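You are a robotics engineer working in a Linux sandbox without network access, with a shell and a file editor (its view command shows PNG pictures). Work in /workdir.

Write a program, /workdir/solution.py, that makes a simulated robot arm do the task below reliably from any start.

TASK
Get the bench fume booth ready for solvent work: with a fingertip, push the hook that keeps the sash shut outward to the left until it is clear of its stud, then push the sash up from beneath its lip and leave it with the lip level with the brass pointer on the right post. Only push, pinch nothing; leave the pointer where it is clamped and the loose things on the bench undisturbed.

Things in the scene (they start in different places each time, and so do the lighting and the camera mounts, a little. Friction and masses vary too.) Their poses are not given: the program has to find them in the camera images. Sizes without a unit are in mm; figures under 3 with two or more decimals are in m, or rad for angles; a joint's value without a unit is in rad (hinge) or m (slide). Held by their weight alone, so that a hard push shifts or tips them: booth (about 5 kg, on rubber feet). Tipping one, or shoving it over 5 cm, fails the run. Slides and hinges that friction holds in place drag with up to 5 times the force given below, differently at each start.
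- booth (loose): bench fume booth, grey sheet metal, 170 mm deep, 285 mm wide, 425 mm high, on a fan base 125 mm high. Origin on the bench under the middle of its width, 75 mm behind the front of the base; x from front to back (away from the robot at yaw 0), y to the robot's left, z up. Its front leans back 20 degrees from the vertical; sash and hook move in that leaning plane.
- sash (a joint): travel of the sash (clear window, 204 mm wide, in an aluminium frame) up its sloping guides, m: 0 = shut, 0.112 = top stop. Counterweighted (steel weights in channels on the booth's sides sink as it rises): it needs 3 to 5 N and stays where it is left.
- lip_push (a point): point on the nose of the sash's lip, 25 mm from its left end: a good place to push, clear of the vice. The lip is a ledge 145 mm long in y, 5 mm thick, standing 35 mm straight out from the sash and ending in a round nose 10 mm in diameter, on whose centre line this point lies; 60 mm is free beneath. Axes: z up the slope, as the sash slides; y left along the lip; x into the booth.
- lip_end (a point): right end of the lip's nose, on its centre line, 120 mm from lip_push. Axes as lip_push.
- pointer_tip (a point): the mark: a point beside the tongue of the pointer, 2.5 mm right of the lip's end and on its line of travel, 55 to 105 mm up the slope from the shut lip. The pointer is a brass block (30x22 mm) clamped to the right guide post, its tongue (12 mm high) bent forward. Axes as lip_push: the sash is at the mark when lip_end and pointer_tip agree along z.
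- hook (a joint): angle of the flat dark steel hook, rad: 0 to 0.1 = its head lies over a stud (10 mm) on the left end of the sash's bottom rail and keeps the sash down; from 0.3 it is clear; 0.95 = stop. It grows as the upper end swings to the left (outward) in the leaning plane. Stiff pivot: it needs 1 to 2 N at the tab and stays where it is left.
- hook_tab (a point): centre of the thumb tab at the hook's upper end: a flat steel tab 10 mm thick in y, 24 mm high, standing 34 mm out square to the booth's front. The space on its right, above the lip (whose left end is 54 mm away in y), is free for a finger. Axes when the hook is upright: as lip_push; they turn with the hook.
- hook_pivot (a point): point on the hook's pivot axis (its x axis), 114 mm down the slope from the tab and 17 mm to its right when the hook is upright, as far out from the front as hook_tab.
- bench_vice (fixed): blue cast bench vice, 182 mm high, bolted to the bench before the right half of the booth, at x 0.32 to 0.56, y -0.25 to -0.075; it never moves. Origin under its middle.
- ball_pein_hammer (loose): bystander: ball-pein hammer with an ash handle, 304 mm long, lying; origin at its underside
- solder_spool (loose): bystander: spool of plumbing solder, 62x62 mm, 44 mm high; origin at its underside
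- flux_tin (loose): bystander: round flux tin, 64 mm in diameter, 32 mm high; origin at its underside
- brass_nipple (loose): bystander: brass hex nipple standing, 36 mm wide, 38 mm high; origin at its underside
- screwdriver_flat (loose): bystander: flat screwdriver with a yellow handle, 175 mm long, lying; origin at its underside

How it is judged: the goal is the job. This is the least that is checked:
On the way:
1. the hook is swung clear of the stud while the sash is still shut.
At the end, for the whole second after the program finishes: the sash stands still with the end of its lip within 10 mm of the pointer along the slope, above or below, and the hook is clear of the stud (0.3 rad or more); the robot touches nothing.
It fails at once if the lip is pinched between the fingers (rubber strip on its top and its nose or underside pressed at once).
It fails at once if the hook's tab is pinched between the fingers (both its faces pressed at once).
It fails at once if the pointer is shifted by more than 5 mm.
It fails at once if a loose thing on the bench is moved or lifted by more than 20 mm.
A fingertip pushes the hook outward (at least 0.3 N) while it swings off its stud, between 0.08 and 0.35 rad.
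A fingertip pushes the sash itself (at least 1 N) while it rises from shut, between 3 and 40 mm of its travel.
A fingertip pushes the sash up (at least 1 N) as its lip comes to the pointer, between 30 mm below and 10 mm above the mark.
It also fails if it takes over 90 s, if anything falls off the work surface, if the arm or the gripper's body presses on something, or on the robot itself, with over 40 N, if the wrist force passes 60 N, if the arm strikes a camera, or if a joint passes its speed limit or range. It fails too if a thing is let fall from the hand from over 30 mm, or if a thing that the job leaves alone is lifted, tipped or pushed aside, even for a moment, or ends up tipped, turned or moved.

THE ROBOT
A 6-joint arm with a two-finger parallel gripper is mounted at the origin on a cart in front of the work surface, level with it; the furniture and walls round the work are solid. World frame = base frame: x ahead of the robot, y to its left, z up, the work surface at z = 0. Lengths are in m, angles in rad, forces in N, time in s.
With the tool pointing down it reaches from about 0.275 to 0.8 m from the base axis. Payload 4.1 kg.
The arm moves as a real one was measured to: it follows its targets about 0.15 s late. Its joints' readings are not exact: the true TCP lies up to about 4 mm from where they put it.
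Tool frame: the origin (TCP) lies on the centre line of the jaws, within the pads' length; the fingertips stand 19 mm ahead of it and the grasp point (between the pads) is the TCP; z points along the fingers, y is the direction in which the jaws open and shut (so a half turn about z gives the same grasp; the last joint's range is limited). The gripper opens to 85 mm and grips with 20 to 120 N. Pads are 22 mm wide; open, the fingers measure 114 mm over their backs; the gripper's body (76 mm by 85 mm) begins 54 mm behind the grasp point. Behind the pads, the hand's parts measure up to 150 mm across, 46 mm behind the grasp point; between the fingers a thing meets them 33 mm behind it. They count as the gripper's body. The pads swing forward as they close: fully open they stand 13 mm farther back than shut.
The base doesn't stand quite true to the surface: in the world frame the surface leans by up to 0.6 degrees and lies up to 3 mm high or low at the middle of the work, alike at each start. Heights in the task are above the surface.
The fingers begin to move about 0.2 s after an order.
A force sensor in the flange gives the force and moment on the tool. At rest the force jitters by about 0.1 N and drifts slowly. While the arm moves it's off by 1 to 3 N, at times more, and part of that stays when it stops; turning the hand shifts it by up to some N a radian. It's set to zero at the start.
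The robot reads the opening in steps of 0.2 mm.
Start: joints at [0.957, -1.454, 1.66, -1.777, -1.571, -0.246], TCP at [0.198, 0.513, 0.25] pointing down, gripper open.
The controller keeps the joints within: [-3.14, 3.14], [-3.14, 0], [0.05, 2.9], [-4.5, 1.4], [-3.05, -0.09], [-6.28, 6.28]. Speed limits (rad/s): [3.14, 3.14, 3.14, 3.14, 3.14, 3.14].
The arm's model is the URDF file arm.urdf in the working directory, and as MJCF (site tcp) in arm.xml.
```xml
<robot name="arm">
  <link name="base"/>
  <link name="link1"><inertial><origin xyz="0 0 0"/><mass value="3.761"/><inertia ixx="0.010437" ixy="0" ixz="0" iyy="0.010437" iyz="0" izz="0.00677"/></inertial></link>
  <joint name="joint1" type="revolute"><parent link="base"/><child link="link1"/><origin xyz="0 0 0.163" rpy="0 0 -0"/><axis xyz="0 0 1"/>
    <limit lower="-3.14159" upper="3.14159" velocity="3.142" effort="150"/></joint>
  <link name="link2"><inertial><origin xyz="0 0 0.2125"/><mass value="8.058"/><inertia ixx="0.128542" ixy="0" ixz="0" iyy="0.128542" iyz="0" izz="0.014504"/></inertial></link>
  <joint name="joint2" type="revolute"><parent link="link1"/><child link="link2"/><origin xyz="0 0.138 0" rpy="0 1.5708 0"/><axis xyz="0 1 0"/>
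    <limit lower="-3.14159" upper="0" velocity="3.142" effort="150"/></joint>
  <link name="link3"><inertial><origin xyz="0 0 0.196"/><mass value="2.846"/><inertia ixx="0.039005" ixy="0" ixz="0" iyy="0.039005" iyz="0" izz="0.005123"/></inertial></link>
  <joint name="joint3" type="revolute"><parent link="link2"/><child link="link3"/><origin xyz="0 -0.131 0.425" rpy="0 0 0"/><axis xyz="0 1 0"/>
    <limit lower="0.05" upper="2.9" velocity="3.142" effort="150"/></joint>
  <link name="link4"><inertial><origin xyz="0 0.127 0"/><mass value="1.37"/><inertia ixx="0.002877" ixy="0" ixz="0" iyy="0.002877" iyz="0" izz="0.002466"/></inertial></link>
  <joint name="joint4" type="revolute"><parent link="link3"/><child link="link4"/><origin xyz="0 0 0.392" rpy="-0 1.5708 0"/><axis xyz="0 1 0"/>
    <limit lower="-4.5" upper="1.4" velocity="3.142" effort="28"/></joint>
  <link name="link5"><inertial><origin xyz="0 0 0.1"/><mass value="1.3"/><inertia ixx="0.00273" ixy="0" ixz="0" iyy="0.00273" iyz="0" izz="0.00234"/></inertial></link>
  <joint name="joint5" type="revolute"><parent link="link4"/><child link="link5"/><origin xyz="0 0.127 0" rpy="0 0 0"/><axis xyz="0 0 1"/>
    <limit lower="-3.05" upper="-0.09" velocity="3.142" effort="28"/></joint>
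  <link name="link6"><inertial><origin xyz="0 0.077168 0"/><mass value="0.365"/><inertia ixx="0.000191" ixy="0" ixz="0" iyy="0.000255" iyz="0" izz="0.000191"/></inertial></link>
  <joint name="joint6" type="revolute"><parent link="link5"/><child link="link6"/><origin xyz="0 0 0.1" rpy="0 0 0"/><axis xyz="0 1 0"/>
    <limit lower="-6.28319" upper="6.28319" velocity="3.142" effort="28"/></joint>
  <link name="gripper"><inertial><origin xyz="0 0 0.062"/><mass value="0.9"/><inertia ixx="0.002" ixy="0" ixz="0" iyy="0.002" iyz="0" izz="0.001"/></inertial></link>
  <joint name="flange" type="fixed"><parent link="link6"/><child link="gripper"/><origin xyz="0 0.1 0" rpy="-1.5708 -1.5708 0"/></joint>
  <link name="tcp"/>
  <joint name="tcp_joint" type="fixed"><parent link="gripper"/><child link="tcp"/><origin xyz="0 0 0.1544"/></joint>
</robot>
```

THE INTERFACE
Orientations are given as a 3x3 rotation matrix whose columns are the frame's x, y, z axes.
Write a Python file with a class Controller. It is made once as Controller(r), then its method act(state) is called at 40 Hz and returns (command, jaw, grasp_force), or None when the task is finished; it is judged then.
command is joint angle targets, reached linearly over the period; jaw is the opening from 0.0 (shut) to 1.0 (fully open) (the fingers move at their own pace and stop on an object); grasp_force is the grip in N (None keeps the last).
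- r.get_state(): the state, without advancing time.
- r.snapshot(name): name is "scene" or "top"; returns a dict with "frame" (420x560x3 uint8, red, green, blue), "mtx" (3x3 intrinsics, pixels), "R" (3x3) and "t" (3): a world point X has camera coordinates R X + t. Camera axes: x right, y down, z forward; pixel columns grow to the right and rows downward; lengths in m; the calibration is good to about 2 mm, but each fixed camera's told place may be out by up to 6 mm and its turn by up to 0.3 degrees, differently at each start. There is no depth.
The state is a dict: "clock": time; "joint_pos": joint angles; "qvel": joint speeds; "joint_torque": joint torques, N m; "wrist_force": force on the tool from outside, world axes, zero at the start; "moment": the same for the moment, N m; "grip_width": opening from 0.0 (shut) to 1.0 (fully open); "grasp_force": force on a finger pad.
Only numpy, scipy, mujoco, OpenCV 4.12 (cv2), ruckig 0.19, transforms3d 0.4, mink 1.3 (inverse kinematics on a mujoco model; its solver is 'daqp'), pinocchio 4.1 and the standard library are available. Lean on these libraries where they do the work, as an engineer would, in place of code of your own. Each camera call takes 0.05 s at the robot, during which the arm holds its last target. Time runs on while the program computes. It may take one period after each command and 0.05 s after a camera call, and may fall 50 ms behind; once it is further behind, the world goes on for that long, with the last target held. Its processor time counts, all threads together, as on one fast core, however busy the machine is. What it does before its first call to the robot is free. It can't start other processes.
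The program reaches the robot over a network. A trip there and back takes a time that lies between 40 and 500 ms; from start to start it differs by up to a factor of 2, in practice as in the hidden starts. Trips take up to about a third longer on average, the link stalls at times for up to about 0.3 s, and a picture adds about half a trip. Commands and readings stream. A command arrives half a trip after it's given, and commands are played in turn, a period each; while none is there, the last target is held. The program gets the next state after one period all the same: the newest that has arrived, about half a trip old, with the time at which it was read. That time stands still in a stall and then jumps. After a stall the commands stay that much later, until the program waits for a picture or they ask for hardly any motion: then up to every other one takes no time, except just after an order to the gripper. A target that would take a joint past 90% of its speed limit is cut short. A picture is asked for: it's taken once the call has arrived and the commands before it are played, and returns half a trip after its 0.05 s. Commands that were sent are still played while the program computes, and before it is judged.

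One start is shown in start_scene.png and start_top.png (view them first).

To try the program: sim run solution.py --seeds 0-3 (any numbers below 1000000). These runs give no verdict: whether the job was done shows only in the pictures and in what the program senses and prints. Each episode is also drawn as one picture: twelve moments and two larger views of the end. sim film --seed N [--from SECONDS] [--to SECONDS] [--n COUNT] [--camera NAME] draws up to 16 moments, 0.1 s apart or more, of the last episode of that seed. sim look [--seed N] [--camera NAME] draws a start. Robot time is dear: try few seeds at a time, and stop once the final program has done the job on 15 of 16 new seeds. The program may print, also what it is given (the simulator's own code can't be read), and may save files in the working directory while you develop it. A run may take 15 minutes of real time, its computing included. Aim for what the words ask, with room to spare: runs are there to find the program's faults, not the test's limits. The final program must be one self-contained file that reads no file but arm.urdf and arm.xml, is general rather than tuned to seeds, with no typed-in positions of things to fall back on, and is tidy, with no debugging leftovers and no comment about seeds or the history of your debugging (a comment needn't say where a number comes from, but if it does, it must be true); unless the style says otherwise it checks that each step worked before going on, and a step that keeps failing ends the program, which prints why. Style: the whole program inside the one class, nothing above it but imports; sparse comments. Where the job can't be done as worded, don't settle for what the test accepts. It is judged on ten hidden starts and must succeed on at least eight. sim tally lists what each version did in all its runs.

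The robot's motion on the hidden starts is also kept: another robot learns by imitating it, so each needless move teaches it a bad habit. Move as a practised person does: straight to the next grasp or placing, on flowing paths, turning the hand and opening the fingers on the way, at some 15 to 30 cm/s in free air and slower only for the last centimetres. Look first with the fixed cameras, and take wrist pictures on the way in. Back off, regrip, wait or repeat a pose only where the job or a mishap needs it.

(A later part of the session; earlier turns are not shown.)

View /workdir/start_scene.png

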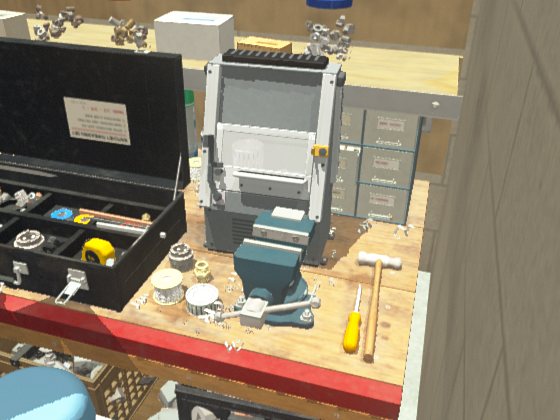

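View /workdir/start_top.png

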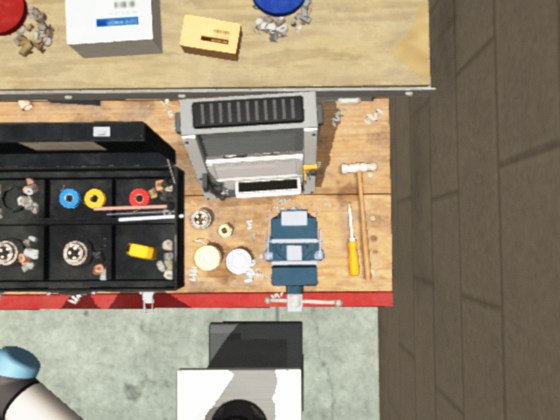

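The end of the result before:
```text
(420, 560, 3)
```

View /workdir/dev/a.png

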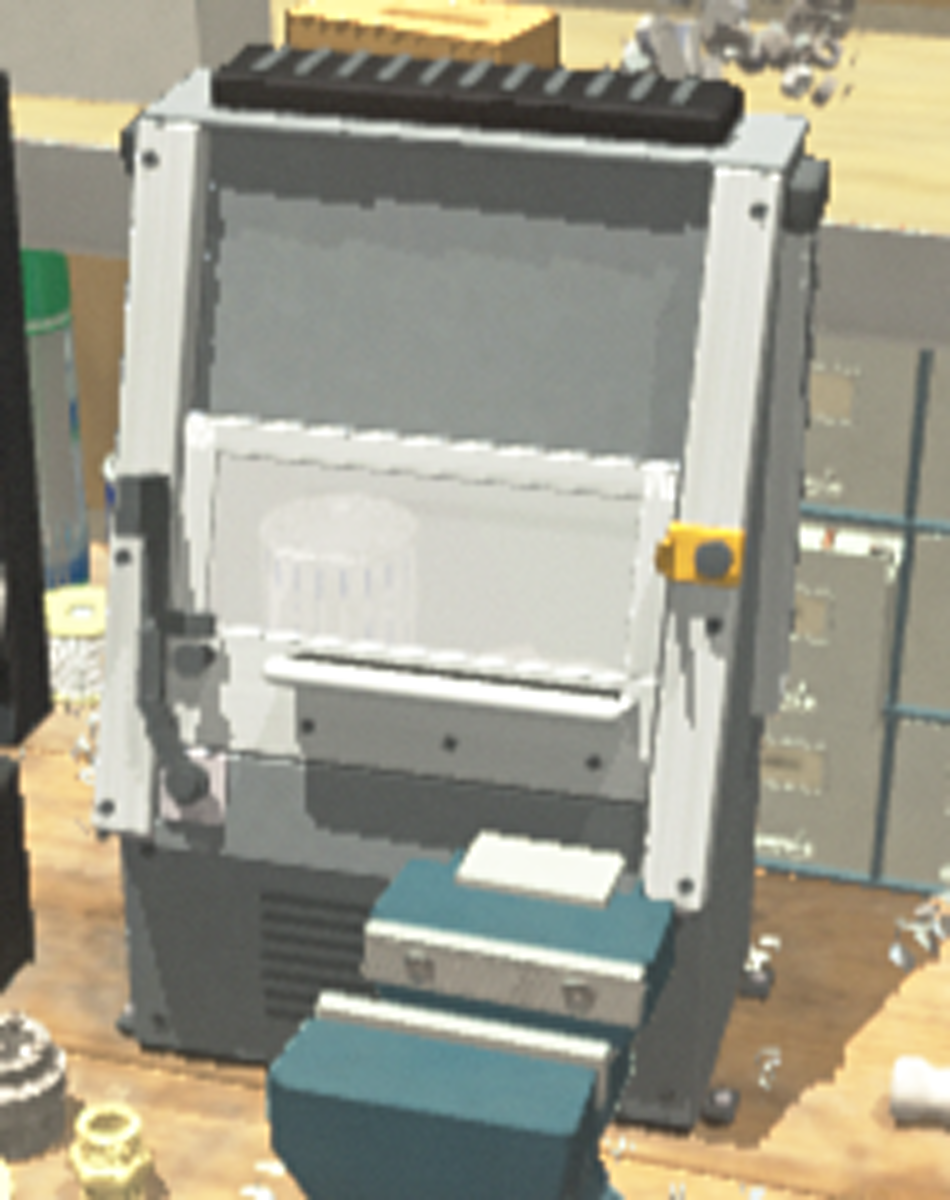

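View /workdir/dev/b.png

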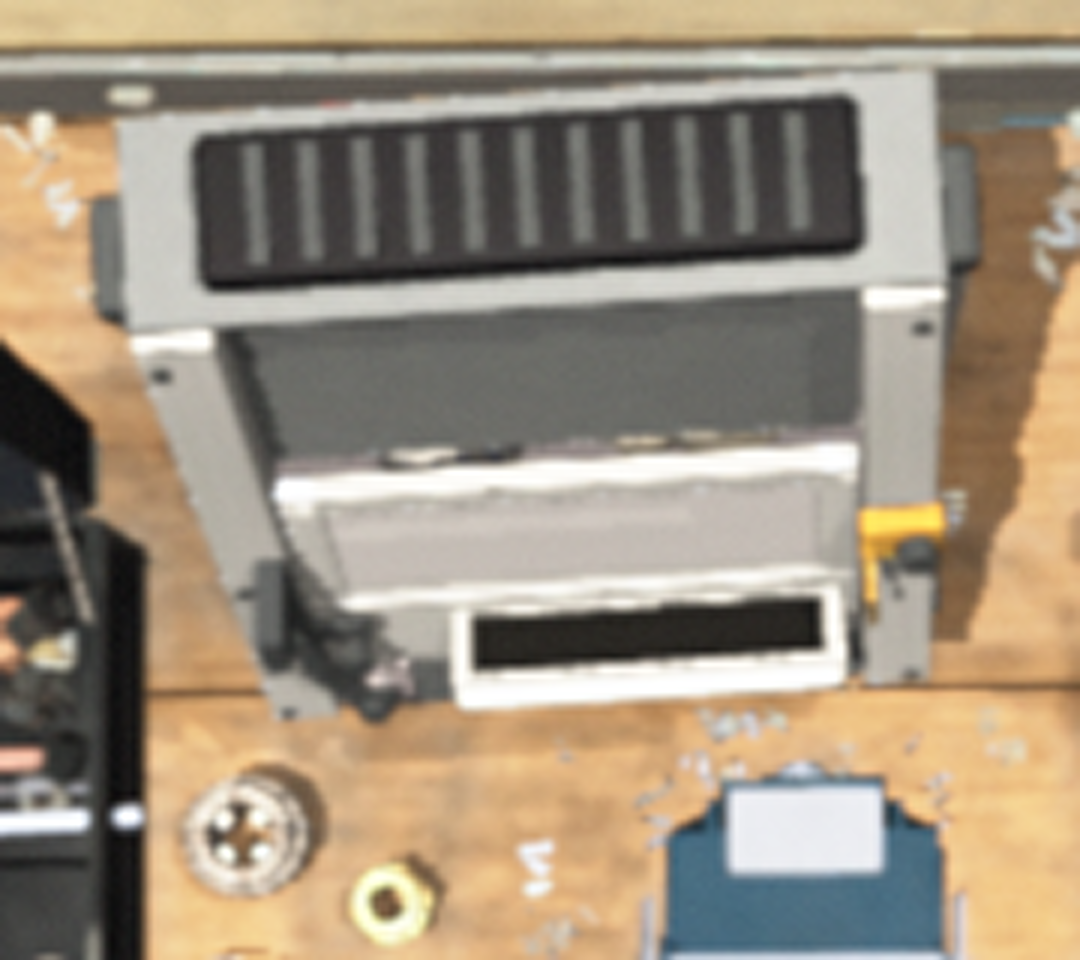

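```bash
cd /workdir; cat > dev/cap.py <<'E'
import numpy as np, pickle, time, os
class Controller:
    def __init__(s,r):
        s.r=r
    def act(s,st):
        d={n:s.r.snapshot(n) for n in('scene','top')}
        d['state']=st
        print(st, s.r.get_state()['clock'])
        for n in ('scene','top'):
            print(n,d[n]['mtx'].ravel(),(-d[n]['R'].T@d[n]['t']).round(4),d[n]['R'].round(3).ravel())
        pickle.dump(d,open('/workdir/dev/cap_%d.pkl'%(time.time()*1000),'wb'))
        return None
E
time sim run dev/cap.py --seeds 0-7; ls dev pics
```

```text
seed 0: ran (2.23 s)
  peaks (forces smoothed over 0.04 s; joint_speed as a share of its limit): {'wrist_N': 0.03, 'joint_speed': 0.0}
  printed:
    {'clock': 0.0, 'joint_pos': array([ 0.956904, -1.4535  ,  1.660008, -1.777296, -1.5708  , -0.246108]), 'qvel': array([ 0.0005341 , -0.0001447 , -0.00098151, -0.00054201, -0.00051123,
            0.00010143]), 'joint_torque': array([-2.24735012e-02, -2.82091023e+01, -2.26216986e+01, -2.50992609e+00,
           -9.91607807e-03,  5.04444899e-03]), 'wrist_force': array([0., 0., 0.]), 'moment': array([-3.16337642e-05, -4.45097168e-04,  2.69243906e-04]), 'grasp_force': 0.0, 'grip_width': 1.0010538641686182} 0.7667
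    scene [545.96801265   0.         279.50540732   0.         545.96801265
     199.2401908    0.           0.           1.        ] [-0.3314 -0.402   0.7043] [ 0.267 -0.963 -0.035 -0.495 -0.106 -0.863  0.827  0.248 -0.505]
    top [568.61585001   0.         288.21884891   0.         568.61585001
     212.58019255   0.           0.           1.        ] [ 0.5035 -0.114   1.4871] [ 0.003 -1.    -0.005 -0.999 -0.002 -0.05   0.05   0.005 -0.999]
seed 1: ran (2.38 s)
  peaks (forces smoothed over 0.04 s; joint_speed as a share of its limit): {'wrist_N': 0.03, 'joint_speed': 0.0}
  printed:
    {'clock': 0.0, 'joint_pos': array([ 0.956904, -1.4535  ,  1.659996, -1.777296, -1.5708  , -0.246096]), 'qvel': array([ 3.23219586e-06,  2.29517594e-04, -8.68284974e-04, -2.54464278e-04,
            9.65998915e-04,  7.71255523e-04]), 'joint_torque': array([-1.97283756e-02, -2.82257020e+01, -2.26154333e+01, -2.50804615e+00,
            4.07247114e-03,  1.17692560e-02]), 'wrist_force': array([0., 0., 0.]), 'moment': array([0.00515893, 0.00343909, 0.00194394]), 'grasp_force': 0.0, 'grip_width': 1.0010538641686182} 0.8667
    scene [545.96801265   0.         279.50540732   0.         545.96801265
     199.2401908    0.           0.           1.        ] [-0.3152 -0.3836  0.7071] [ 0.286 -0.958 -0.011 -0.482 -0.134 -0.866  0.828  0.253 -0.5  ]
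    top [568.61585001   0.         288.21884891   0.         568.61585001
     212.58019255   0.           0.           1.        ] [ 0.5033 -0.1246  1.4826] [-0.019 -1.    -0.001 -0.999  0.019 -0.026  0.026  0.    -1.   ]
seed 2: ran (2.36 s)
  peaks (forces smoothed over 0.04 s; joint_speed as a share of its limit): {'wrist_N': 0.03, 'joint_speed': 0.0}
  printed:
    {'clock': 0.0, 'joint_pos': array([ 0.956904, -1.4535  ,  1.659996, -1.777296, -1.5708  , -0.246096]), 'qvel': array([-9.24992565e-05, -2.49778365e-04,  2.75432804e-04,  5.44635105e-05,
            5.94026381e-04, -4.63045806e-04]), 'joint_torque': array([-2.24280253e-02, -2.82368606e+01, -2.26221933e+01, -2.51017845e+00,
           -8.76743052e-03, -9.13774127e-03]), 'wrist_force': array([0., 0., 0.]), 'moment': array([-7.91954175e-05,  7.49479713e-04,  5.65177744e-04]), 'grasp_force': 0.0, 'grip_width': 1.0010538641686182} 0.8917
    scene [545.96801265   0.         279.50540732   0.         545.96801265
     199.2401908    0.           0.           1.        ] [-0.336  -0.4023  0.7129] [ 0.283 -0.959 -0.005 -0.488 -0.139 -0.862  0.825  0.247 -0.508]
    top [568.61585001   0.         288.21884891   0.         568.61585001
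     212.58019255   0.           0.           1.        ] [ 0.4895 -0.1324  1.5114] [-0.029 -1.    -0.011 -0.998  0.03  -0.048  0.048  0.01  -0.999]
seed 3: ran (2.28 s)
  peaks (forces smoothed over 0.04 s; joint_speed as a share of its limit): {'wrist_N': 0.03, 'joint_speed': 0.0}
  printed:
    {'clock': 0.0, 'joint_pos': array([ 0.956904, -1.4535  ,  1.659996, -1.777296, -1.5708  , -0.246096]), 'qvel': array([-2.18923221e-04,  4.77752728e-04, -1.28729930e-04,  2.07276601e-04,
           -2.27835579e-05, -2.82769378e-04]), 'joint_torque': array([-3.30230931e-02, -2.82556080e+01, -2.26250452e+01, -2.49597643e+00,
           -2.79383700e-03, -1.83447233e-03]), 'wrist_force': array([0., 0., 0.]), 'moment': array([-0.00406134,  0.00063612,  0.00309606]), 'grasp_force': 0.0, 'grip_width': 1.0010538641686182} 0.8417
    scene [545.96801265   0.         279.50540732   0.         545.96801265
     199.2401908    0.           0.           1.        ] [-0.3265 -0.3907  0.7173] [ 0.314 -0.949  0.017 -0.472 -0.172 -0.865  0.824  0.264 -0.502]
    top [568.61585001   0.         288.21884891   0.         568.61585001
     212.58019255   0.           0.           1.        ] [ 0.5048 -0.1327  1.5063] [-0.013 -1.    -0.01  -0.999  0.013 -0.034  0.034  0.009 -0.999]
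seed 4: ran (2.43 s)
  peaks (forces smoothed over 0.04 s; joint_speed as a share of its limit): {'wrist_N': 0.03, 'joint_speed': 0.0}
  printed:
    {'clock': 0.0, 'joint_pos': array([ 0.956904, -1.4535  ,  1.659996, -1.777296, -1.5708  , -0.246096]), 'qvel': array([ 6.63136403e-05,  2.75976598e-04, -4.31095923e-04, -5.65179035e-04,
           -2.25448500e-04,  2.84035794e-04]), 'joint_torque': array([-2.46356892e-02, -2.82466825e+01, -2.26251019e+01, -2.50515842e+00,
           -2.00884328e-02, -6.94634324e-03]), 'wrist_force': array([0., 0., 0.]), 'moment': array([ 0.00072045, -0.00134748,  0.00630555]), 'grasp_force': 0.0, 'grip_width': 1.0010538641686182} 0.975
    scene [545.96801265   0.         279.50540732   0.         545.96801265
     199.2401908    0.           0.           1.        ] [-0.32   -0.38    0.7288] [ 0.275 -0.961 -0.002 -0.504 -0.143 -0.852  0.819  0.235 -0.524]
    top [568.61585001   0.         288.21884891   0.         568.61585001
     212.58019255   0.           0.           1.        ] [ 0.5055 -0.1264  1.4791] [-0.033 -0.999  0.    -0.998  0.033 -0.052  0.052 -0.002 -0.999]
seed 5: ran (2.54 s)
  peaks (forces smoothed over 0.04 s; joint_speed as a share of its limit): {'wrist_N': 0.03, 'joint_speed': 0.0}
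  printed:
    {'clock': 0.0, 'joint_pos': array([ 0.956904, -1.4535  ,  1.659996, -1.777308, -1.5708  , -0.246108]), 'qvel': array([ 3.58813914e-04,  9.04376427e-04, -5.87003018e-04, -9.07688555e-04,
            3.65467204e-04,  8.93575248e-05]), 'joint_torque': array([-2.33835428e-02, -2.82698836e+01, -2.26377812e+01, -2.49932383e+00,
           -2.34860134e-02,  5.87438636e-03]), 'wrist_force': array([0., 0., 0.]), 'moment': array([-0.0060684 , -0.00213432, -0.00051772]), 'grasp_force': 0.0, 'grip_width': 1.0010538641686182} 1.0667
    scene [545.96801265   0.         279.50540732   0.         545.96801265
     199.2401908    0.           0.           1.        ] [-0.3245 -0.3743  0.7058] [ 0.272 -0.962 -0.018 -0.466 -0.115 -0.877  0.842  0.247 -0.479]
    top [568.61585001   0.         288.21884891   0.         568.61585001
     212.58019255   0.           0.           1.        ] [ 0.4799 -0.1264  1.5092] [-0.02  -1.    -0.004 -0.998  0.02  -0.059  0.059  0.003 -0.998]
seed 6: ran (2.27 s)
  peaks (forces smoothed over 0.04 s; joint_speed as a share of its limit): {'wrist_N': 0.03, 'joint_speed': 0.0}
  printed:
    {'clock': 0.0, 'joint_pos': array([ 0.956904, -1.4535  ,  1.659996, -1.777296, -1.5708  , -0.246096]), 'qvel': array([-0.00026479,  0.00075606, -0.00015619, -0.00062579, -0.00011707,
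            0.00034131]), 'joint_torque': array([-2.85720529e-02, -2.82480186e+01, -2.26230309e+01, -2.49329545e+00,
            3.34759212e-03,  5.64143348e-03]), 'wrist_force': array([0., 0., 0.]), 'moment': array([ 0.00075058, -0.00406107,  0.00280026]), 'grasp_force': 0.0, 'grip_width': 1.0010538641686182} 0.825
    scene [545.96801265   0.         279.50540732   0.         545.96801265
     199.2401908    0.           0.           1.        ] [-0.3136 -0.3743  0.7299] [ 0.268 -0.963 -0.025 -0.493 -0.115 -0.862  0.827  0.243 -0.506]
    top [568.61585001   0.         288.21884891   0.         568.61585001
     212.58019255   0.           0.           1.        ] [ 0.4877 -0.1452  1.5099] [ 0.024 -1.    -0.01  -0.999 -0.023 -0.046  0.046  0.011 -0.999]
seed 7: ran (2.06 s)
  peaks (forces smoothed over 0.04 s; joint_speed as a share of its limit): {'wrist_N': 0.03, 'joint_speed': 0.0}
  printed:
    {'clock': 0.0, 'joint_pos': array([ 0.956904, -1.4535  ,  1.659996, -1.777308, -1.5708  , -0.246096]), 'qvel': array([-0.00015591,  0.00012319, -0.00017218, -0.00015338,  0.00076542,
           -0.00034232]), 'joint_torque': array([-2.49643912e-02, -2.82337462e+01, -2.26332913e+01, -2.48122297e+00,
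           -1.84671748e-02, -1.76236875e-02]), 'wrist_force': array([0., 0., 0.]), 'moment': array([ 0.00478567, -0.00166808, -0.00441863]), 'grasp_force': 0.0, 'grip_width': 1.0010538641686182} 0.65
    scene [545.96801265   0.         279.50540732   0.         545.96801265
     199.2401908    0.           0.           1.        ] [-0.3453 -0.3953  0.7013] [ 0.261 -0.965 -0.02  -0.462 -0.107 -0.88   0.847  0.239 -0.474]
    top [568.61585001   0.         288.21884891   0.         568.61585001
     212.58019255   0.           0.           1.        ] [ 0.5046 -0.1157  1.4793] [-0.016 -1.     0.02  -0.999  0.015 -0.032  0.032 -0.021 -0.999]
8 run
dev:
a.png
b.png
cap.py
cap_1799217263701.pkl
cap_1799217264961.pkl
cap_1799217265546.pkl
cap_1799217267278.pkl
cap_1799217277573.pkl
cap_1799217278172.pkl
cap_1799217278464.pkl
cap_1799217280493.pkl

pics:
look_1.png

real	0m28.222s
user	0m0.053s
sys	0m0.009s
```

```bash
cd /workdir; cat > dev/common.py <<'E'
import pickle,glob,numpy as np,cv2
def load():
    D=[pickle.load(open(f,'rb')) for f in sorted(glob.glob('/workdir/dev/cap_*.pkl'))]
    return D
def proj(c,X):
    X=np.atleast_2d(X); p=(X@c['R'].T+c['t'])@c['mtx'].T
    return p[:,:2]/p[:,2:]
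E
cd dev; python -c "
from common import *
D=load()
for d in D: print((-d['scene']['R'].T@d['scene']['t']).round(4))
s=[cv2.resize(d['scene']['frame'][20:290,170:390,::-1],None,fx=2.2,fy=2.2,interpolation=cv2.INTER_CUBIC) for d in D]
cv2.imwrite('a.png',np.vstack([np.hstack(s[:4]),np.hstack(s[4:])]))
s=[cv2.resize(d['top']['frame'][60:260,140:360,::-1],None,fx=2.2,fy=2.2,interpolation=cv2.INTER_CUBIC) for d in D]
cv2.imwrite('b.png',np.vstack([np.hstack(s[:4]),np.hstack(s[4:])]))
"
```

View /workdir/dev/a.png

View /workdir/dev/b.png

View /workdir/pics/look_1.png

```text
[-0.3152 -0.3836  0.7071]
[-0.3314 -0.402   0.7043]
[-0.3265 -0.3907  0.7173]
[-0.336  -0.4023  0.7129]
[-0.32   -0.38    0.7288]
[-0.3136 -0.3743  0.7299]
[-0.3245 -0.3743  0.7058]
[-0.3453 -0.3953  0.7013]
```

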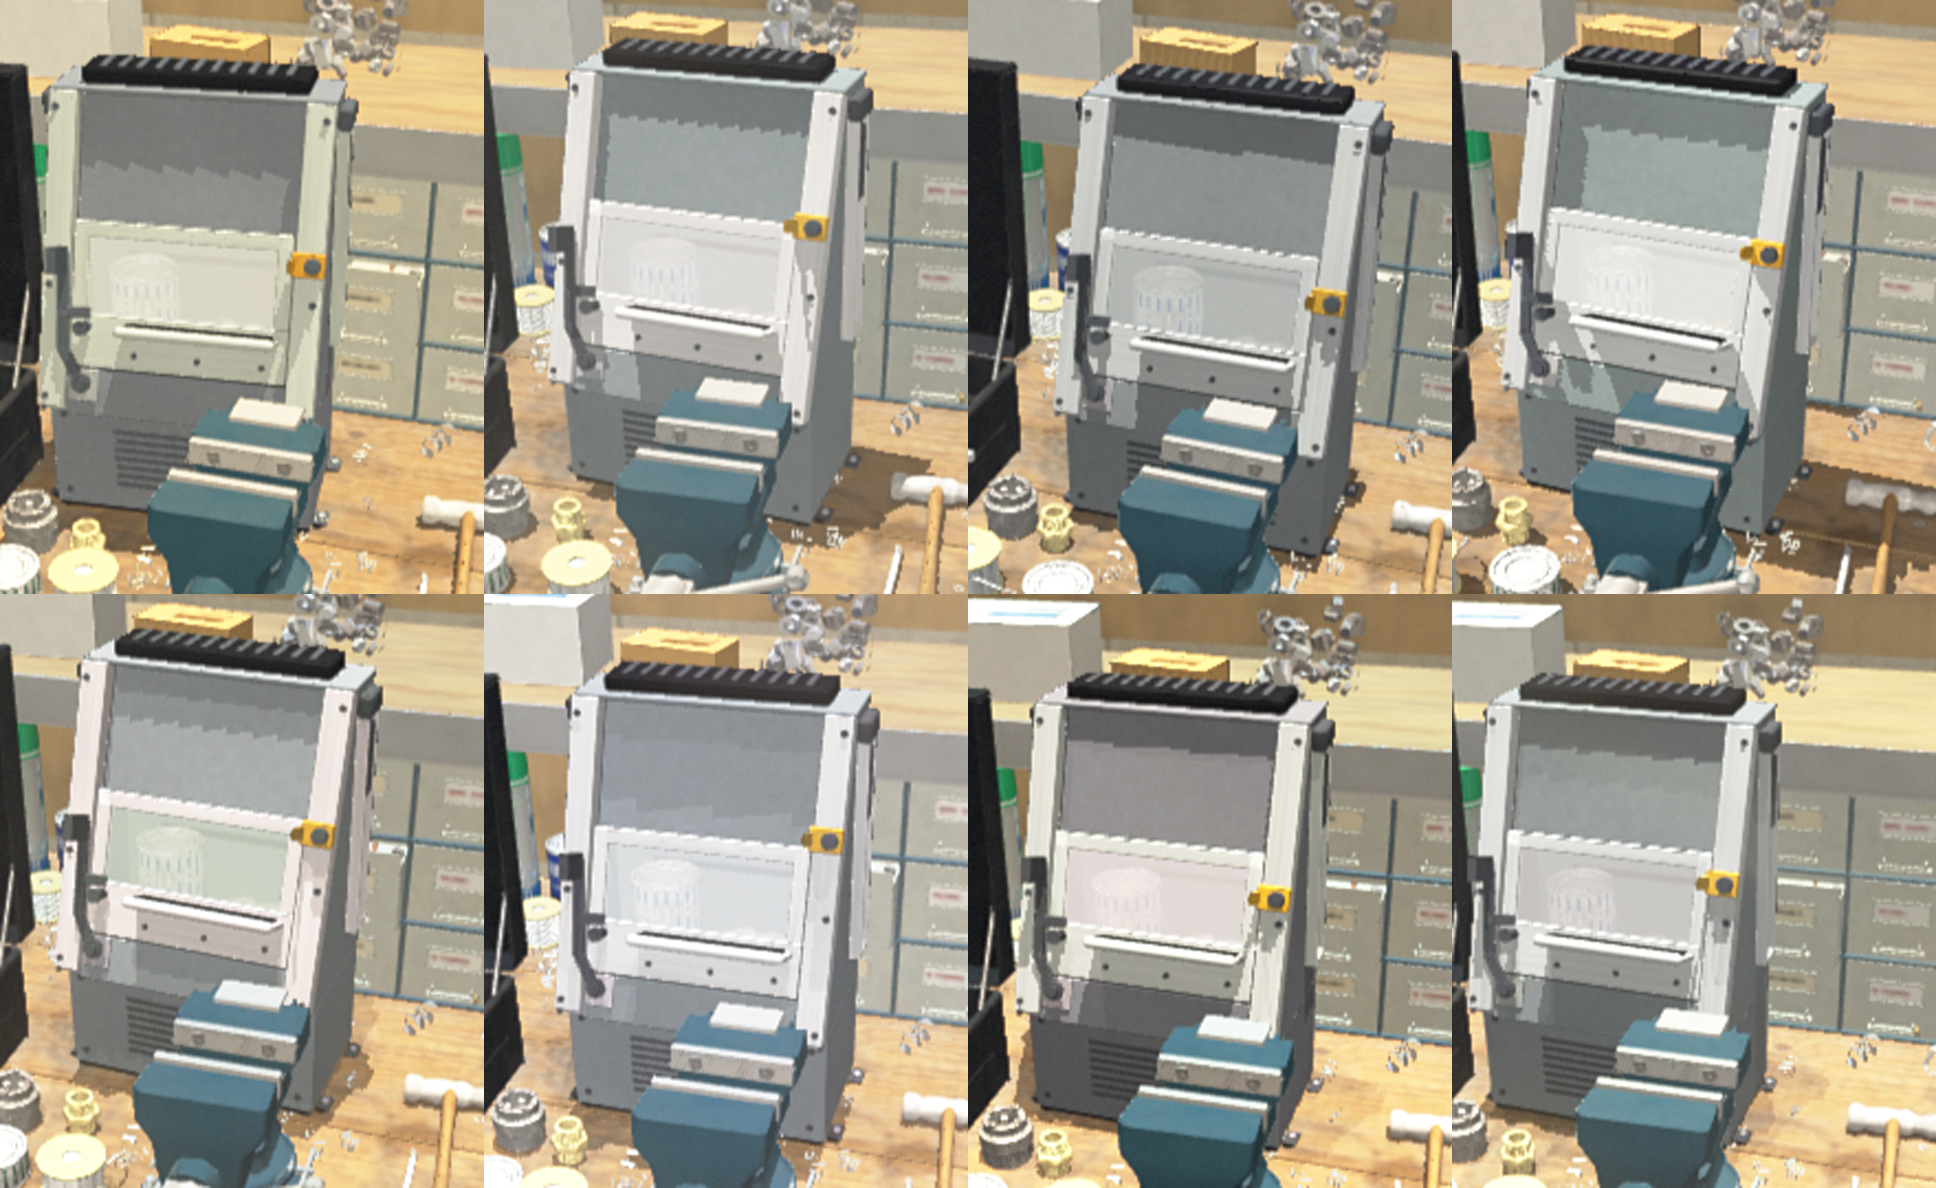

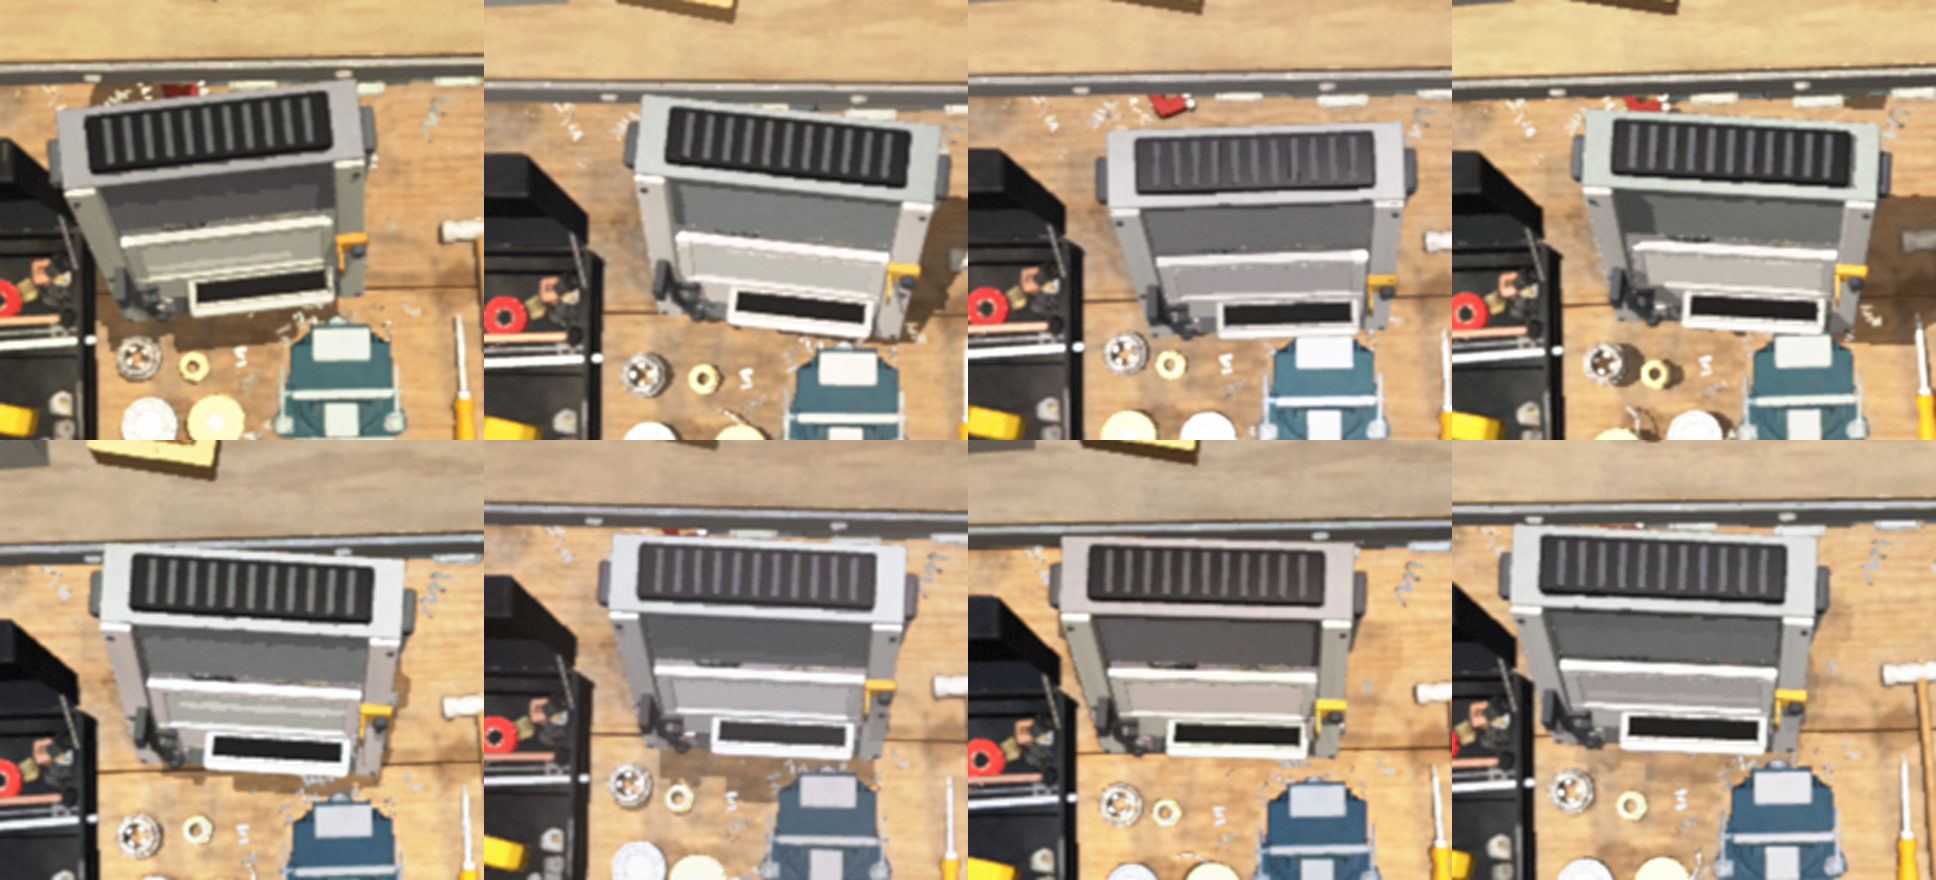

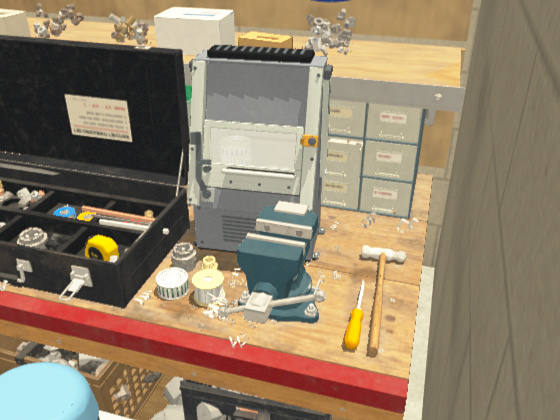

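```bash
cd /workdir/dev; python -c "
from common import *
D=load()
d=D[5]
cv2.imwrite('a.png',cv2.resize(d['scene']['frame'][40:280,190:360,::-1],None,fx=6,fy=6,interpolation=cv2.INTER_CUBIC))
cv2.imwrite('b.png',cv2.resize(d['top']['frame'][90:220,180:350,::-1],None,fx=8,fy=8,interpolation=cv2.INTER_CUBIC))
"
```

View /workdir/dev/a.png

View /workdir/dev/b.png

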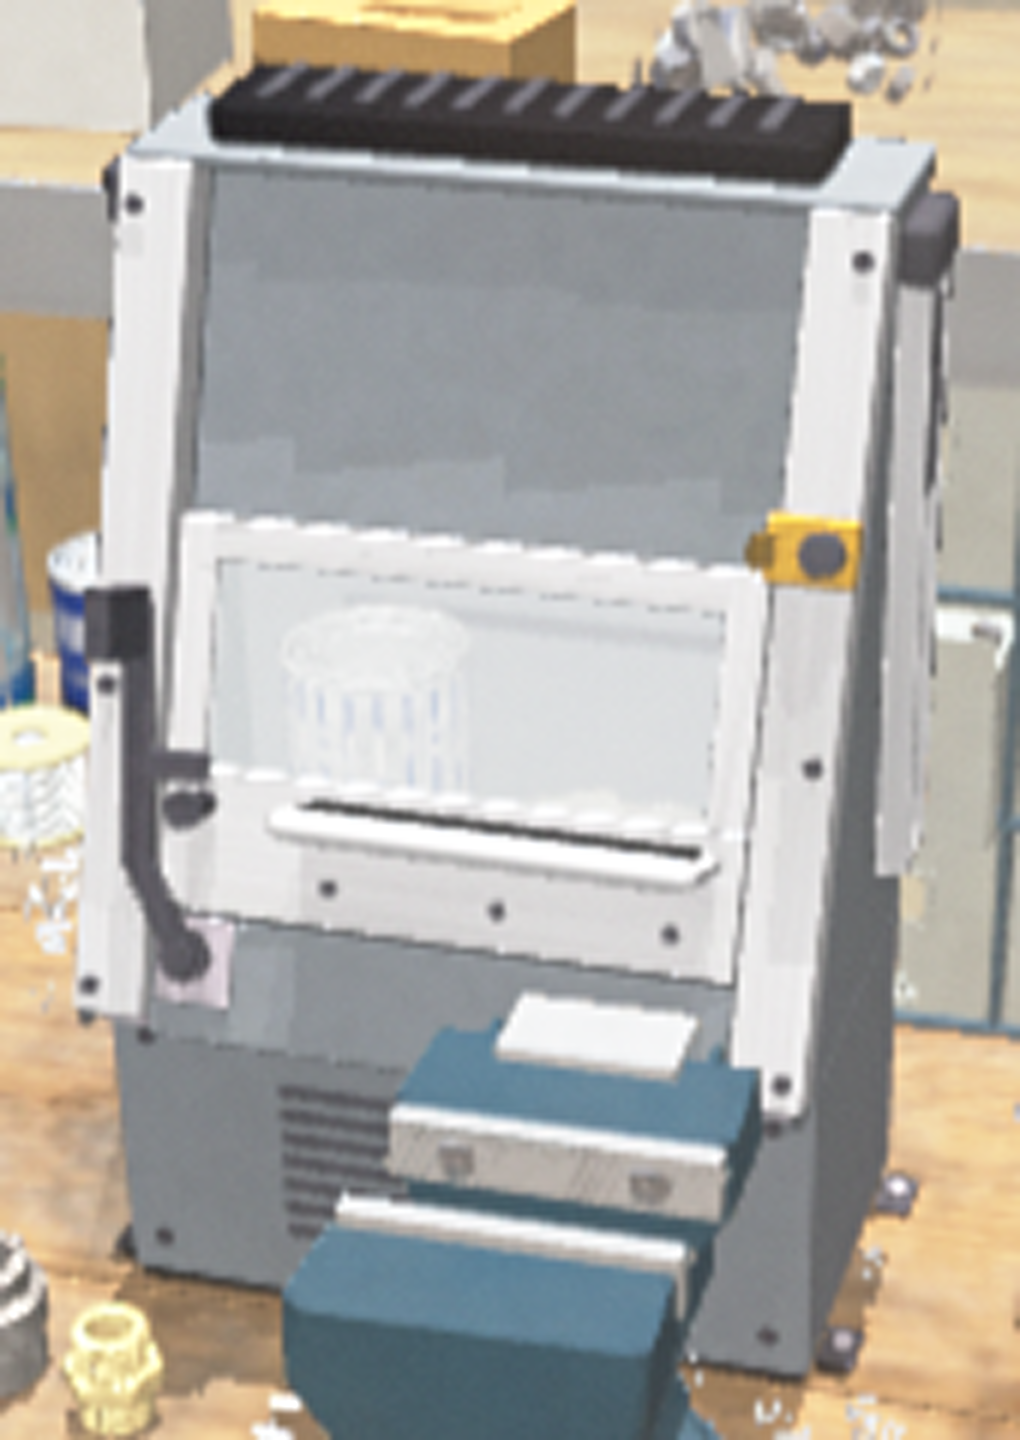

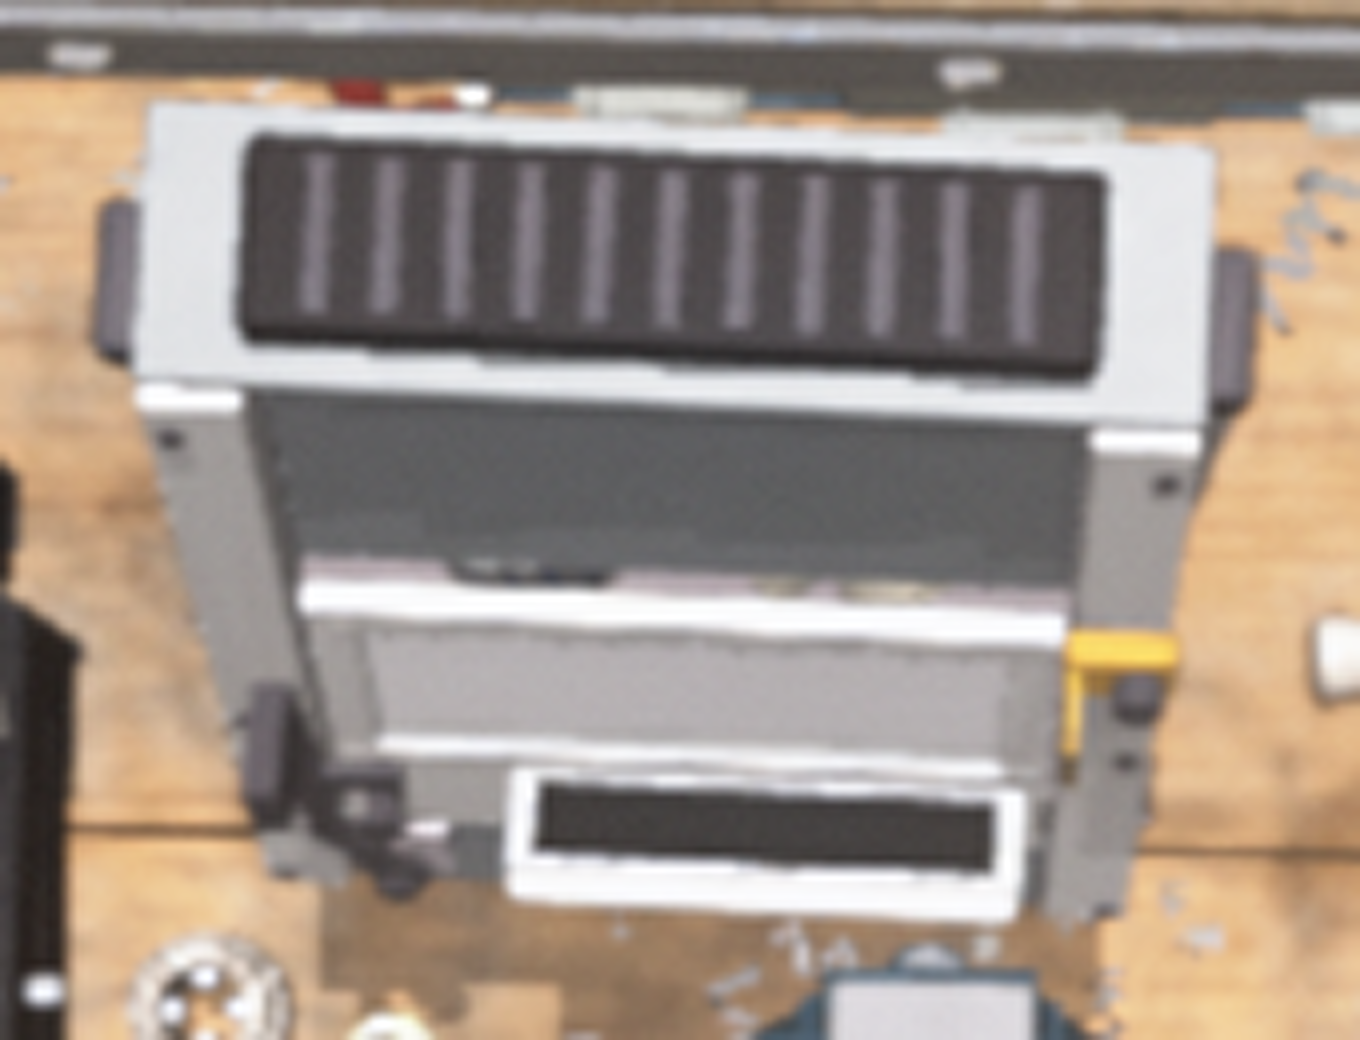

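```bash
cd /workdir/dev; cat > tri.py <<'E'
from common import *
np.set_printoptions(precision=1,suppress=True)
D=load(); d=D[5]
S=lambda u,v:np.array([(u+.5)/6-.5+190,(v+.5)/6-.5+40])
T=lambda u,v:np.array([(u+.5)/8-.5+180,(v+.5)/8-.5+90])
def ray(c,p):
    v=c['R'].T@np.linalg.solve(c['mtx'],[*p,1]); return -c['R'].T@c['t'],v/np.linalg.norm(v)
def tri(a,b):
    A=0;B=0
    for o,v in(ray(d['scene'],a),ray(d['top'],b)):
        M=np.eye(3)-np.outer(v,v);A=A+M;B=B+M@o
    X=np.linalg.solve(A,B);return X,proj(d['scene'],X)[0]-a
P=dict(TL=((133,204),(170,439)),TR=((863,261),(1166,485)),MR=((812,769),(1126,762)),BL=((90,985),(287,872)),BR=((781,1085),(1104,910)),
 knob=((822,555),(1136,703)),pivot=((185,958),(400,880)),stripFL=((298,806),(534,848)),stripFR=((697,859),(992,873)),
 lipL=((272,822),(508,882)),lipR=((700,872),(1018,903)),tabtopfront=((102,595),(268,795)),slat0=((283,80),(317,233)),slat10=((778,113),(1026,265)),tongue=((757,549),(1070,770)),
 roofFL=((130,152),(135,375)),roofFR=((895,203),(1205,422)),roofBR=((935,147),(1213,150)))
X={}
for k,(a,b) in P.items():
    X[k],e=tri(S(*a),T(*b));print(k,X[k]*1000,e)
y=X['TL']-X['TR'];yaw=np.arctan2(-y[0],y[1]);print(np.degrees(yaw))
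Rz=cv2.Rodrigues(np.array([0,0,yaw]))[0];Ry=cv2.Rodrigues(np.array([0,np.radians(20),0]))[0]
F=Rz@Ry;o=(X['TL']+X['TR'])/2
print(o)
L=lambda x:F.T@(x-o)*1000
for k in X: print(k,L(X[k]))
def onplane(p,x):
    c,v=ray(d['scene'],S(*p));c=L(c);v=F.T@v;return c+v*(x-c[0])/v[0]
for k,p,x in[('ML',(106,684),0),('s1',(328,888),8),('s2',(496,911),8),('s3',(670,934),8),('stud',(180,808),-10)]:print(k,onplane(p,x))
E
python tri.py
```

```text
TL [667.7  44.5 400.6] [1.1 0. ]
TR [ 662.3 -200.4  399.3] [ 1.2 -0.1]
MR [ 608.2 -198.4  249.1] [ 1.3 -0.1]
BL [578.3  47.8 152.1] [1.3 0. ]
BR [ 573.  -197.   150.7] [ 1.3 -0.1]
knob [ 617.1 -198.   319.4] [ 1.1 -0.1]
pivot [575.9  11.1 169.2] [0.9 0. ]
stripFL [581.5 -32.5 229.8] [ 1.4 -0. ]
stripFR [ 578.5 -164.8  227.8] [-0.1  0. ]
lipL [572. -26. 228.] [1.1 0. ]
lipR [ 569.6 -170.1  228.7] [ 1.1 -0. ]
tabtopfront [589.2  33.4 295.6] [1.4 0. ]
slat0 [713.1   5.8 431.2] [1.2 0. ]
slat10 [ 709.4 -163.7  430.4] [ 1.4 -0.1]
tongue [ 598.3 -181.1  327.8] [ 1.  -0.1]
roofFL [681.3  50.6 413.7] [0.7 0. ]
roofFR [ 675.4 -208.2  414.2] [ 1.5 -0.1]
roofBR [ 742.5 -209.2  412.3] [ 1.2 -0.1]
-1.266560921313446
[ 0.7 -0.1  0.4]
TL [ -0.2 122.5   0.6]
TR [   0.2 -122.5   -0.6]
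MR [   0.7 -121.6 -160.2]
BL [   0.7  123.8 -263.5]
BR [   1.3 -121.  -264.7]
knob [ -14.9 -121.1  -91.1]
pivot [  -6.7   87.1 -248. ]
stripFL [ -21.2   43.6 -188.8]
stripFR [ -20.6  -88.7 -190.7]
lipL [ -29.6   49.9 -193.8]
lipR [ -29.1  -94.2 -192.9]
tabtopfront [ -37.9  109.7 -124.9]
slat0 [32.8 84.8 45.2]
slat10 [ 33.1 -84.8  44.4]
tongue [ -35.8 -104.5  -89.8]
roofFL [  8.  128.9  17.5]
roofFR [   7.6 -130.    17.9]
roofBR [  71.3 -129.5   39.1]
ML [   0.   126.  -158.9]
s1 [   8.    44.5 -220.7]
s2 [   8.   -15.3 -221.2]
s3 [   8.   -75.5 -221.4]
stud [ -10.    92.6 -196.5]
```

```bash
cd /workdir/dev; cat > ba.py <<'E'
from common import *
from scipy.optimize import least_squares
from scipy.spatial.transform import Rotation as Ro
np.set_printoptions(precision=1,suppress=True,linewidth=150)
D=load()
def frame(yaw,pitch=0,roll=0): return Ro.from_euler('xy',[roll,pitch]).as_matrix()@Ro.from_euler('ZY',[yaw,np.radians(20)]).as_matrix()
def back(c,p,z):
    o=-c['R'].T@c['t'];v=np.c_[np.atleast_2d(p),np.ones(len(np.atleast_2d(p)))]@np.linalg.inv(c['mtx']).T@c['R'];return o+v*((z-o[2])/v[:,2:])
def strip(c):
    g=cv2.cvtColor(c['frame'],cv2.COLOR_RGB2GRAY);g4=cv2.resize(g,None,fx=4,fy=4,interpolation=cv2.INTER_LINEAR)
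    for cn in cv2.findContours((g4<130).astype('u1'),cv2.RETR_LIST,cv2.CHAIN_APPROX_NONE)[0]:
        if not 5000<cv2.contourArea(cn)<12000: continue
        box=(cv2.boxPoints(cv2.minAreaRect(cn))+.5)/4-.5
        W=back(c,box,.229);e=np.linalg.norm(W-np.roll(W,1,0),axis=1)
        if abs(e.max()-.132)<.01 and abs(e.min()-.02)<.008:
            m=cv2.moments(cn);ce=(np.array([m['m10'],m['m01']])/m['m00']+.5)/4-.5
            a=.5*np.arctan2(2*m['mu11'],m['mu20']-m['mu02']);L=np.sqrt(3*(m['mu20']*np.cos(a)**2+2*m['mu11']*np.sin(a)*np.cos(a)+m['mu02']*np.sin(a)**2)/m['m00'])/4
            print('strip',e*1000)
            u=np.array([np.cos(a),np.sin(a)])*L
            return np.array([ce-u,ce+u])
M=dict(TL=(0,123,0),TR=(0,-123,0),ML=(0,123,-160),MR=(0,-123,-160),BL=(0,123,-264),BR=(0,-123,-264),s1=(8,44.5,-221),s2=(8,-15.3,-221),s3=(8,-75.5,-221),SL=(-12,44,-190),SR=(-12,-88,-190))
K=list(M);X0=np.array([M[k] for k in K])/1000
def resp(c):
    g=cv2.cvtColor(c['frame'],cv2.COLOR_RGB2GRAY).astype('f4')
    cl=cv2.morphologyEx(g,cv2.MORPH_CLOSE,cv2.getStructuringElement(cv2.MORPH_ELLIPSE,(5,5)))
    return cv2.GaussianBlur((cl-g)/(cl+20),(0,0),.9)
def spots(c,uv,rad):
    r=resp(c);w=2*rad+1
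    s=sum(np.minimum(cv2.getRectSubPix(r,(w,w),tuple(map(float,p))),.25) for p in uv)
    s=cv2.GaussianBlur(s,(0,0),.7)
    sh=np.array(cv2.minMaxLoc(s)[3])-rad;out=[]
    for p in uv+sh:
        for i in range(3):
            a=cv2.getRectSubPix(r,(5,5),tuple(map(float,p)));pk=a.max();m=cv2.moments(np.maximum(a-.4*pk,0));p=p+[m['m10']/m['m00']-2,m['m01']/m['m00']-2]
        out.append([*p,pk])
    print(sh,(np.array(out)[:,2]*100).round())
    return np.array(out)[:,:2]
obs=[];P0=[]
for i,d in enumerate(D):
    e=strip(d['top']);W=back(d['top'],e,.226);y=W[0]-W[1];yaw=np.arctan2(-y[0],y[1]);F=frame(yaw);o=W.mean(0)-F@X0[9:].mean(0)
    P0.append([o[0],o[1],yaw]);obs+=[(i,'top',9,e[0]),(i,'top',10,e[1])]
    for n,idx,rad in(('top',[0,1],4),('scene',range(9),10)):
        for j,p in zip(idx,spots(d[n],proj(d[n],X0[list(idx)]@F.T+o),rad)):obs.append((i,n,j,p))
N=len(D)
def unpack(v):
    g=v[:11];X=np.zeros((11,3));X[:6,1]=np.array([1,-1]*3)*g[0];X[2:4,2]=g[1];X[4:6,2]=g[2]
    X[6:9]=[[g[3],g[4]+s*g[5],g[6]] for s in(1,0,-1)];X[9:]=[[g[7],g[8]+s*g[9],g[10]] for s in(1,-1)]
    return X,v[11:14],v[14:14+3*N].reshape(N,3),v[14+3*N:].reshape(N,2,6)
def res(v,raw=False):
    X,(z,pi,ro),P,C=unpack(v);r=[]
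    for i,n,j,p in obs:
        e=C[i,int(n=='top')];c=D[i][n];cc=-c['R'].T@c['t'];w=frame(P[i,2],pi,ro)@X[j]+[P[i,0],P[i,1],z]
        w=Ro.from_rotvec(e[3:]).apply(w-cc-e[:3])+cc
        r.append((proj(c,w)[0]-p)/.2)
    if raw:return np.array(r)*.2
    r=np.ravel(r);r=r/(1+r*r/4)**.25
    return np.r_[r,(C[:,:,:3]/.003).ravel(),(C[:,:,3:]/.0025).ravel(),pi/.006,ro/.006]
v=np.r_[np.array([123,-160,-264,8,-15.3,60,-221,-12,-22,66,-190])/1e3,.4,0,0,np.ravel(P0),np.zeros(N*12)]
s=least_squares(res,v,x_scale=.001);X,g,P,C=unpack(s.x)
print(X*1000,g*1000,P*1000,(P-P0)*1000,C.reshape(N,12)*1000,sep='\n');print('sd',np.sqrt(np.diag(np.linalg.inv(s.jac.T@s.jac)))[:14]*1000)
r=res(s.x,True).reshape(N,-1,2);print((np.linalg.norm(r,axis=2)*10))
cams=[]
for i in range(N):
    o={}
    for k,n in enumerate(('scene','top')):
        c=D[i][n];e=C[i,k];cc=-c['R'].T@c['t'];Q=Ro.from_rotvec(e[3:]).as_matrix();F=frame(P[i,2],g[1],g[2]);og=np.array([P[i,0],P[i,1],g[0]])
        o[n]=dict(frame=c['frame'],mtx=c['mtx'],R=c['R']@Q@F,t=c['R']@Q@(og-cc-e[:3]))
    cams.append(o)
pickle.dump(cams,open('local.pkl','wb'))
E
python ba.py
```

```text
strip [ 21.7 132.8  21.7 132.8]
[0 1] [19. 22.]
[4 2] [24. 37. 27. 33. 28. 14. 27. 30. 28.]
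strip [129.4  20.5 129.5  20.5]
[1 0] [28. 22.]
[2 4] [36. 42. 25. 35. 34. 31. 27. 25. 28.]
strip [ 22.1 130.4  22.1 130.3]
[0 0] [24. 23.]
[-3  3] [39. 38. 34. 34. 36. 37. 27. 29. 29.]
strip [130.3  20.8 130.4  20.8]
[1 1] [24. 22.]
[-2  5] [38. 40. 23. 37. 33. 36. 20. 30. 28.]
strip [128.3  20.2 128.4  20.2]
[1 1] [23. 24.]
[0 2] [36. 38. 33. 37. 33. 18. 26. 28. 29.]
strip [128.4  20.2 128.5  20.1]
[0 1] [23. 22.]
[-2  0] [36. 42. 32. 38. 34. 37. 29. 28. 30.]
strip [128.8  20.1 128.9  20.1]
[0 1] [22. 23.]
[0 3] [39. 40. 25. 36. 36. 16. 30. 31. 31.]
strip [128.9  20.4 129.   20.4]
[1 1] [28. 26.]
[0 5] [34. 39. 18. 34. 35.  2. 26. 28. 26.]
[[   0.   123.1    0. ]
 [   0.  -123.1    0. ]
 [   0.   123.1 -160. ]
 [   0.  -123.1 -160. ]
 [   0.   123.1 -265.1]
 [   0.  -123.1 -265.1]
 [   5.4   40.  -221. ]
 [   5.4  -20.1 -221. ]
 [   5.4  -80.1 -221. ]
 [ -16.6   41.2 -179.4]
 [ -16.6  -86.7 -179.4]]
[393.9  -3.7   7.6]
[[ 664.8  -33.3   88.8]
 [ 672.8  -85.4 -102. ]
 [ 648.1  -85.9   20.4]
 [ 655.5  -79.1  -83.9]
 [ 679.   -66.2  -86. ]
 [ 666.1  -77.3  -22. ]
 [ 677.2  -43.7  -38.8]
 [ 667.9  -39.2  -55.5]]
[[ 3.2 -2.5 -1.6]
 [-1.8 -3.2 -1.3]
 [ 0.7  4.5  2.9]
 [-3.9  0.1 -1.6]
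 [ 0.4 -1.8  2.8]
 [-0.6  2.4  0.5]
 [ 0.2  2.   7.6]
 [-3.8 -0.9 -3.6]]
[[-2.6  2.   0.9  0.3 -0.  -1.5  2.6 -2.   3.1  0.9  0.7 -0.1]
 [ 2.4  1.  -1.4  2.   1.5 -1.4 -2.4 -1.   0.3  1.   0.4  1.4]
 [-0.1 -1.8  0.3 -1.6 -0.   2.   0.1  1.8 -0.5 -2.2  0.7 -1. ]
 [ 2.6 -1.   0.5  3.   1.8  0.4 -2.6  1.   0.3 -0.1 -1.   0.7]
 [-0.2 -0.8 -0.9 -1.9 -1.   2.6  0.2  0.8 -0.3  1.5  0.4 -2.2]
 [-0.3 -1.4 -2.5  0.1 -2.6  1.1  0.3  1.4 -1.2 -1.2 -0.3 -0.4]
 [-1.  -0.1 -0.  -2.  -0.9  1.4  1.   0.1 -1.4 -1.3 -0.  -1.5]
 [ 0.7 -0.2  2.1  1.4  0.6 -1.2 -0.7  0.2  0.8 -0.  -2.3  1.4]]
sd [ 0.2  0.3  0.5  2.   0.6  0.2  0.5  5.1  0.5  0.6 11.4  1.6  2.2  1.2]
[[ 2.1 14.   1.2  3.3  0.6  2.4  1.   0.4  1.2  8.3  0.6  0.9  0.9]
 [ 1.3  1.2  0.7  2.6  0.6  5.4 34.9  2.5  2.2  2.1  0.2  0.2  0.6]
 [ 1.1  2.4  0.7  0.8  2.9  0.9  8.9  0.9  0.7  0.3  1.   0.4  0.6]
 [ 3.4  1.2  1.8  1.4  1.6  1.6 13.6  2.   1.2 18.3  0.2  0.3  0.6]
 [ 0.6  5.1  0.8  1.8  5.6  2.3  2.2  1.8  1.1 20.   0.2  0.6  0.2]
 [ 1.9  1.3  1.4  1.2  2.9  0.6  2.2  0.5  0.4  0.6  0.3  0.3  0.6]
 [ 2.9  1.2  2.2  1.   2.2  1.7  2.6  1.5  0.8 12.7  0.5  0.7  1.8]
 [ 0.5  1.9  1.2  0.7  3.8  1.  25.6  0.8  0.9 34.3  0.6  1.6  0.5]]
```

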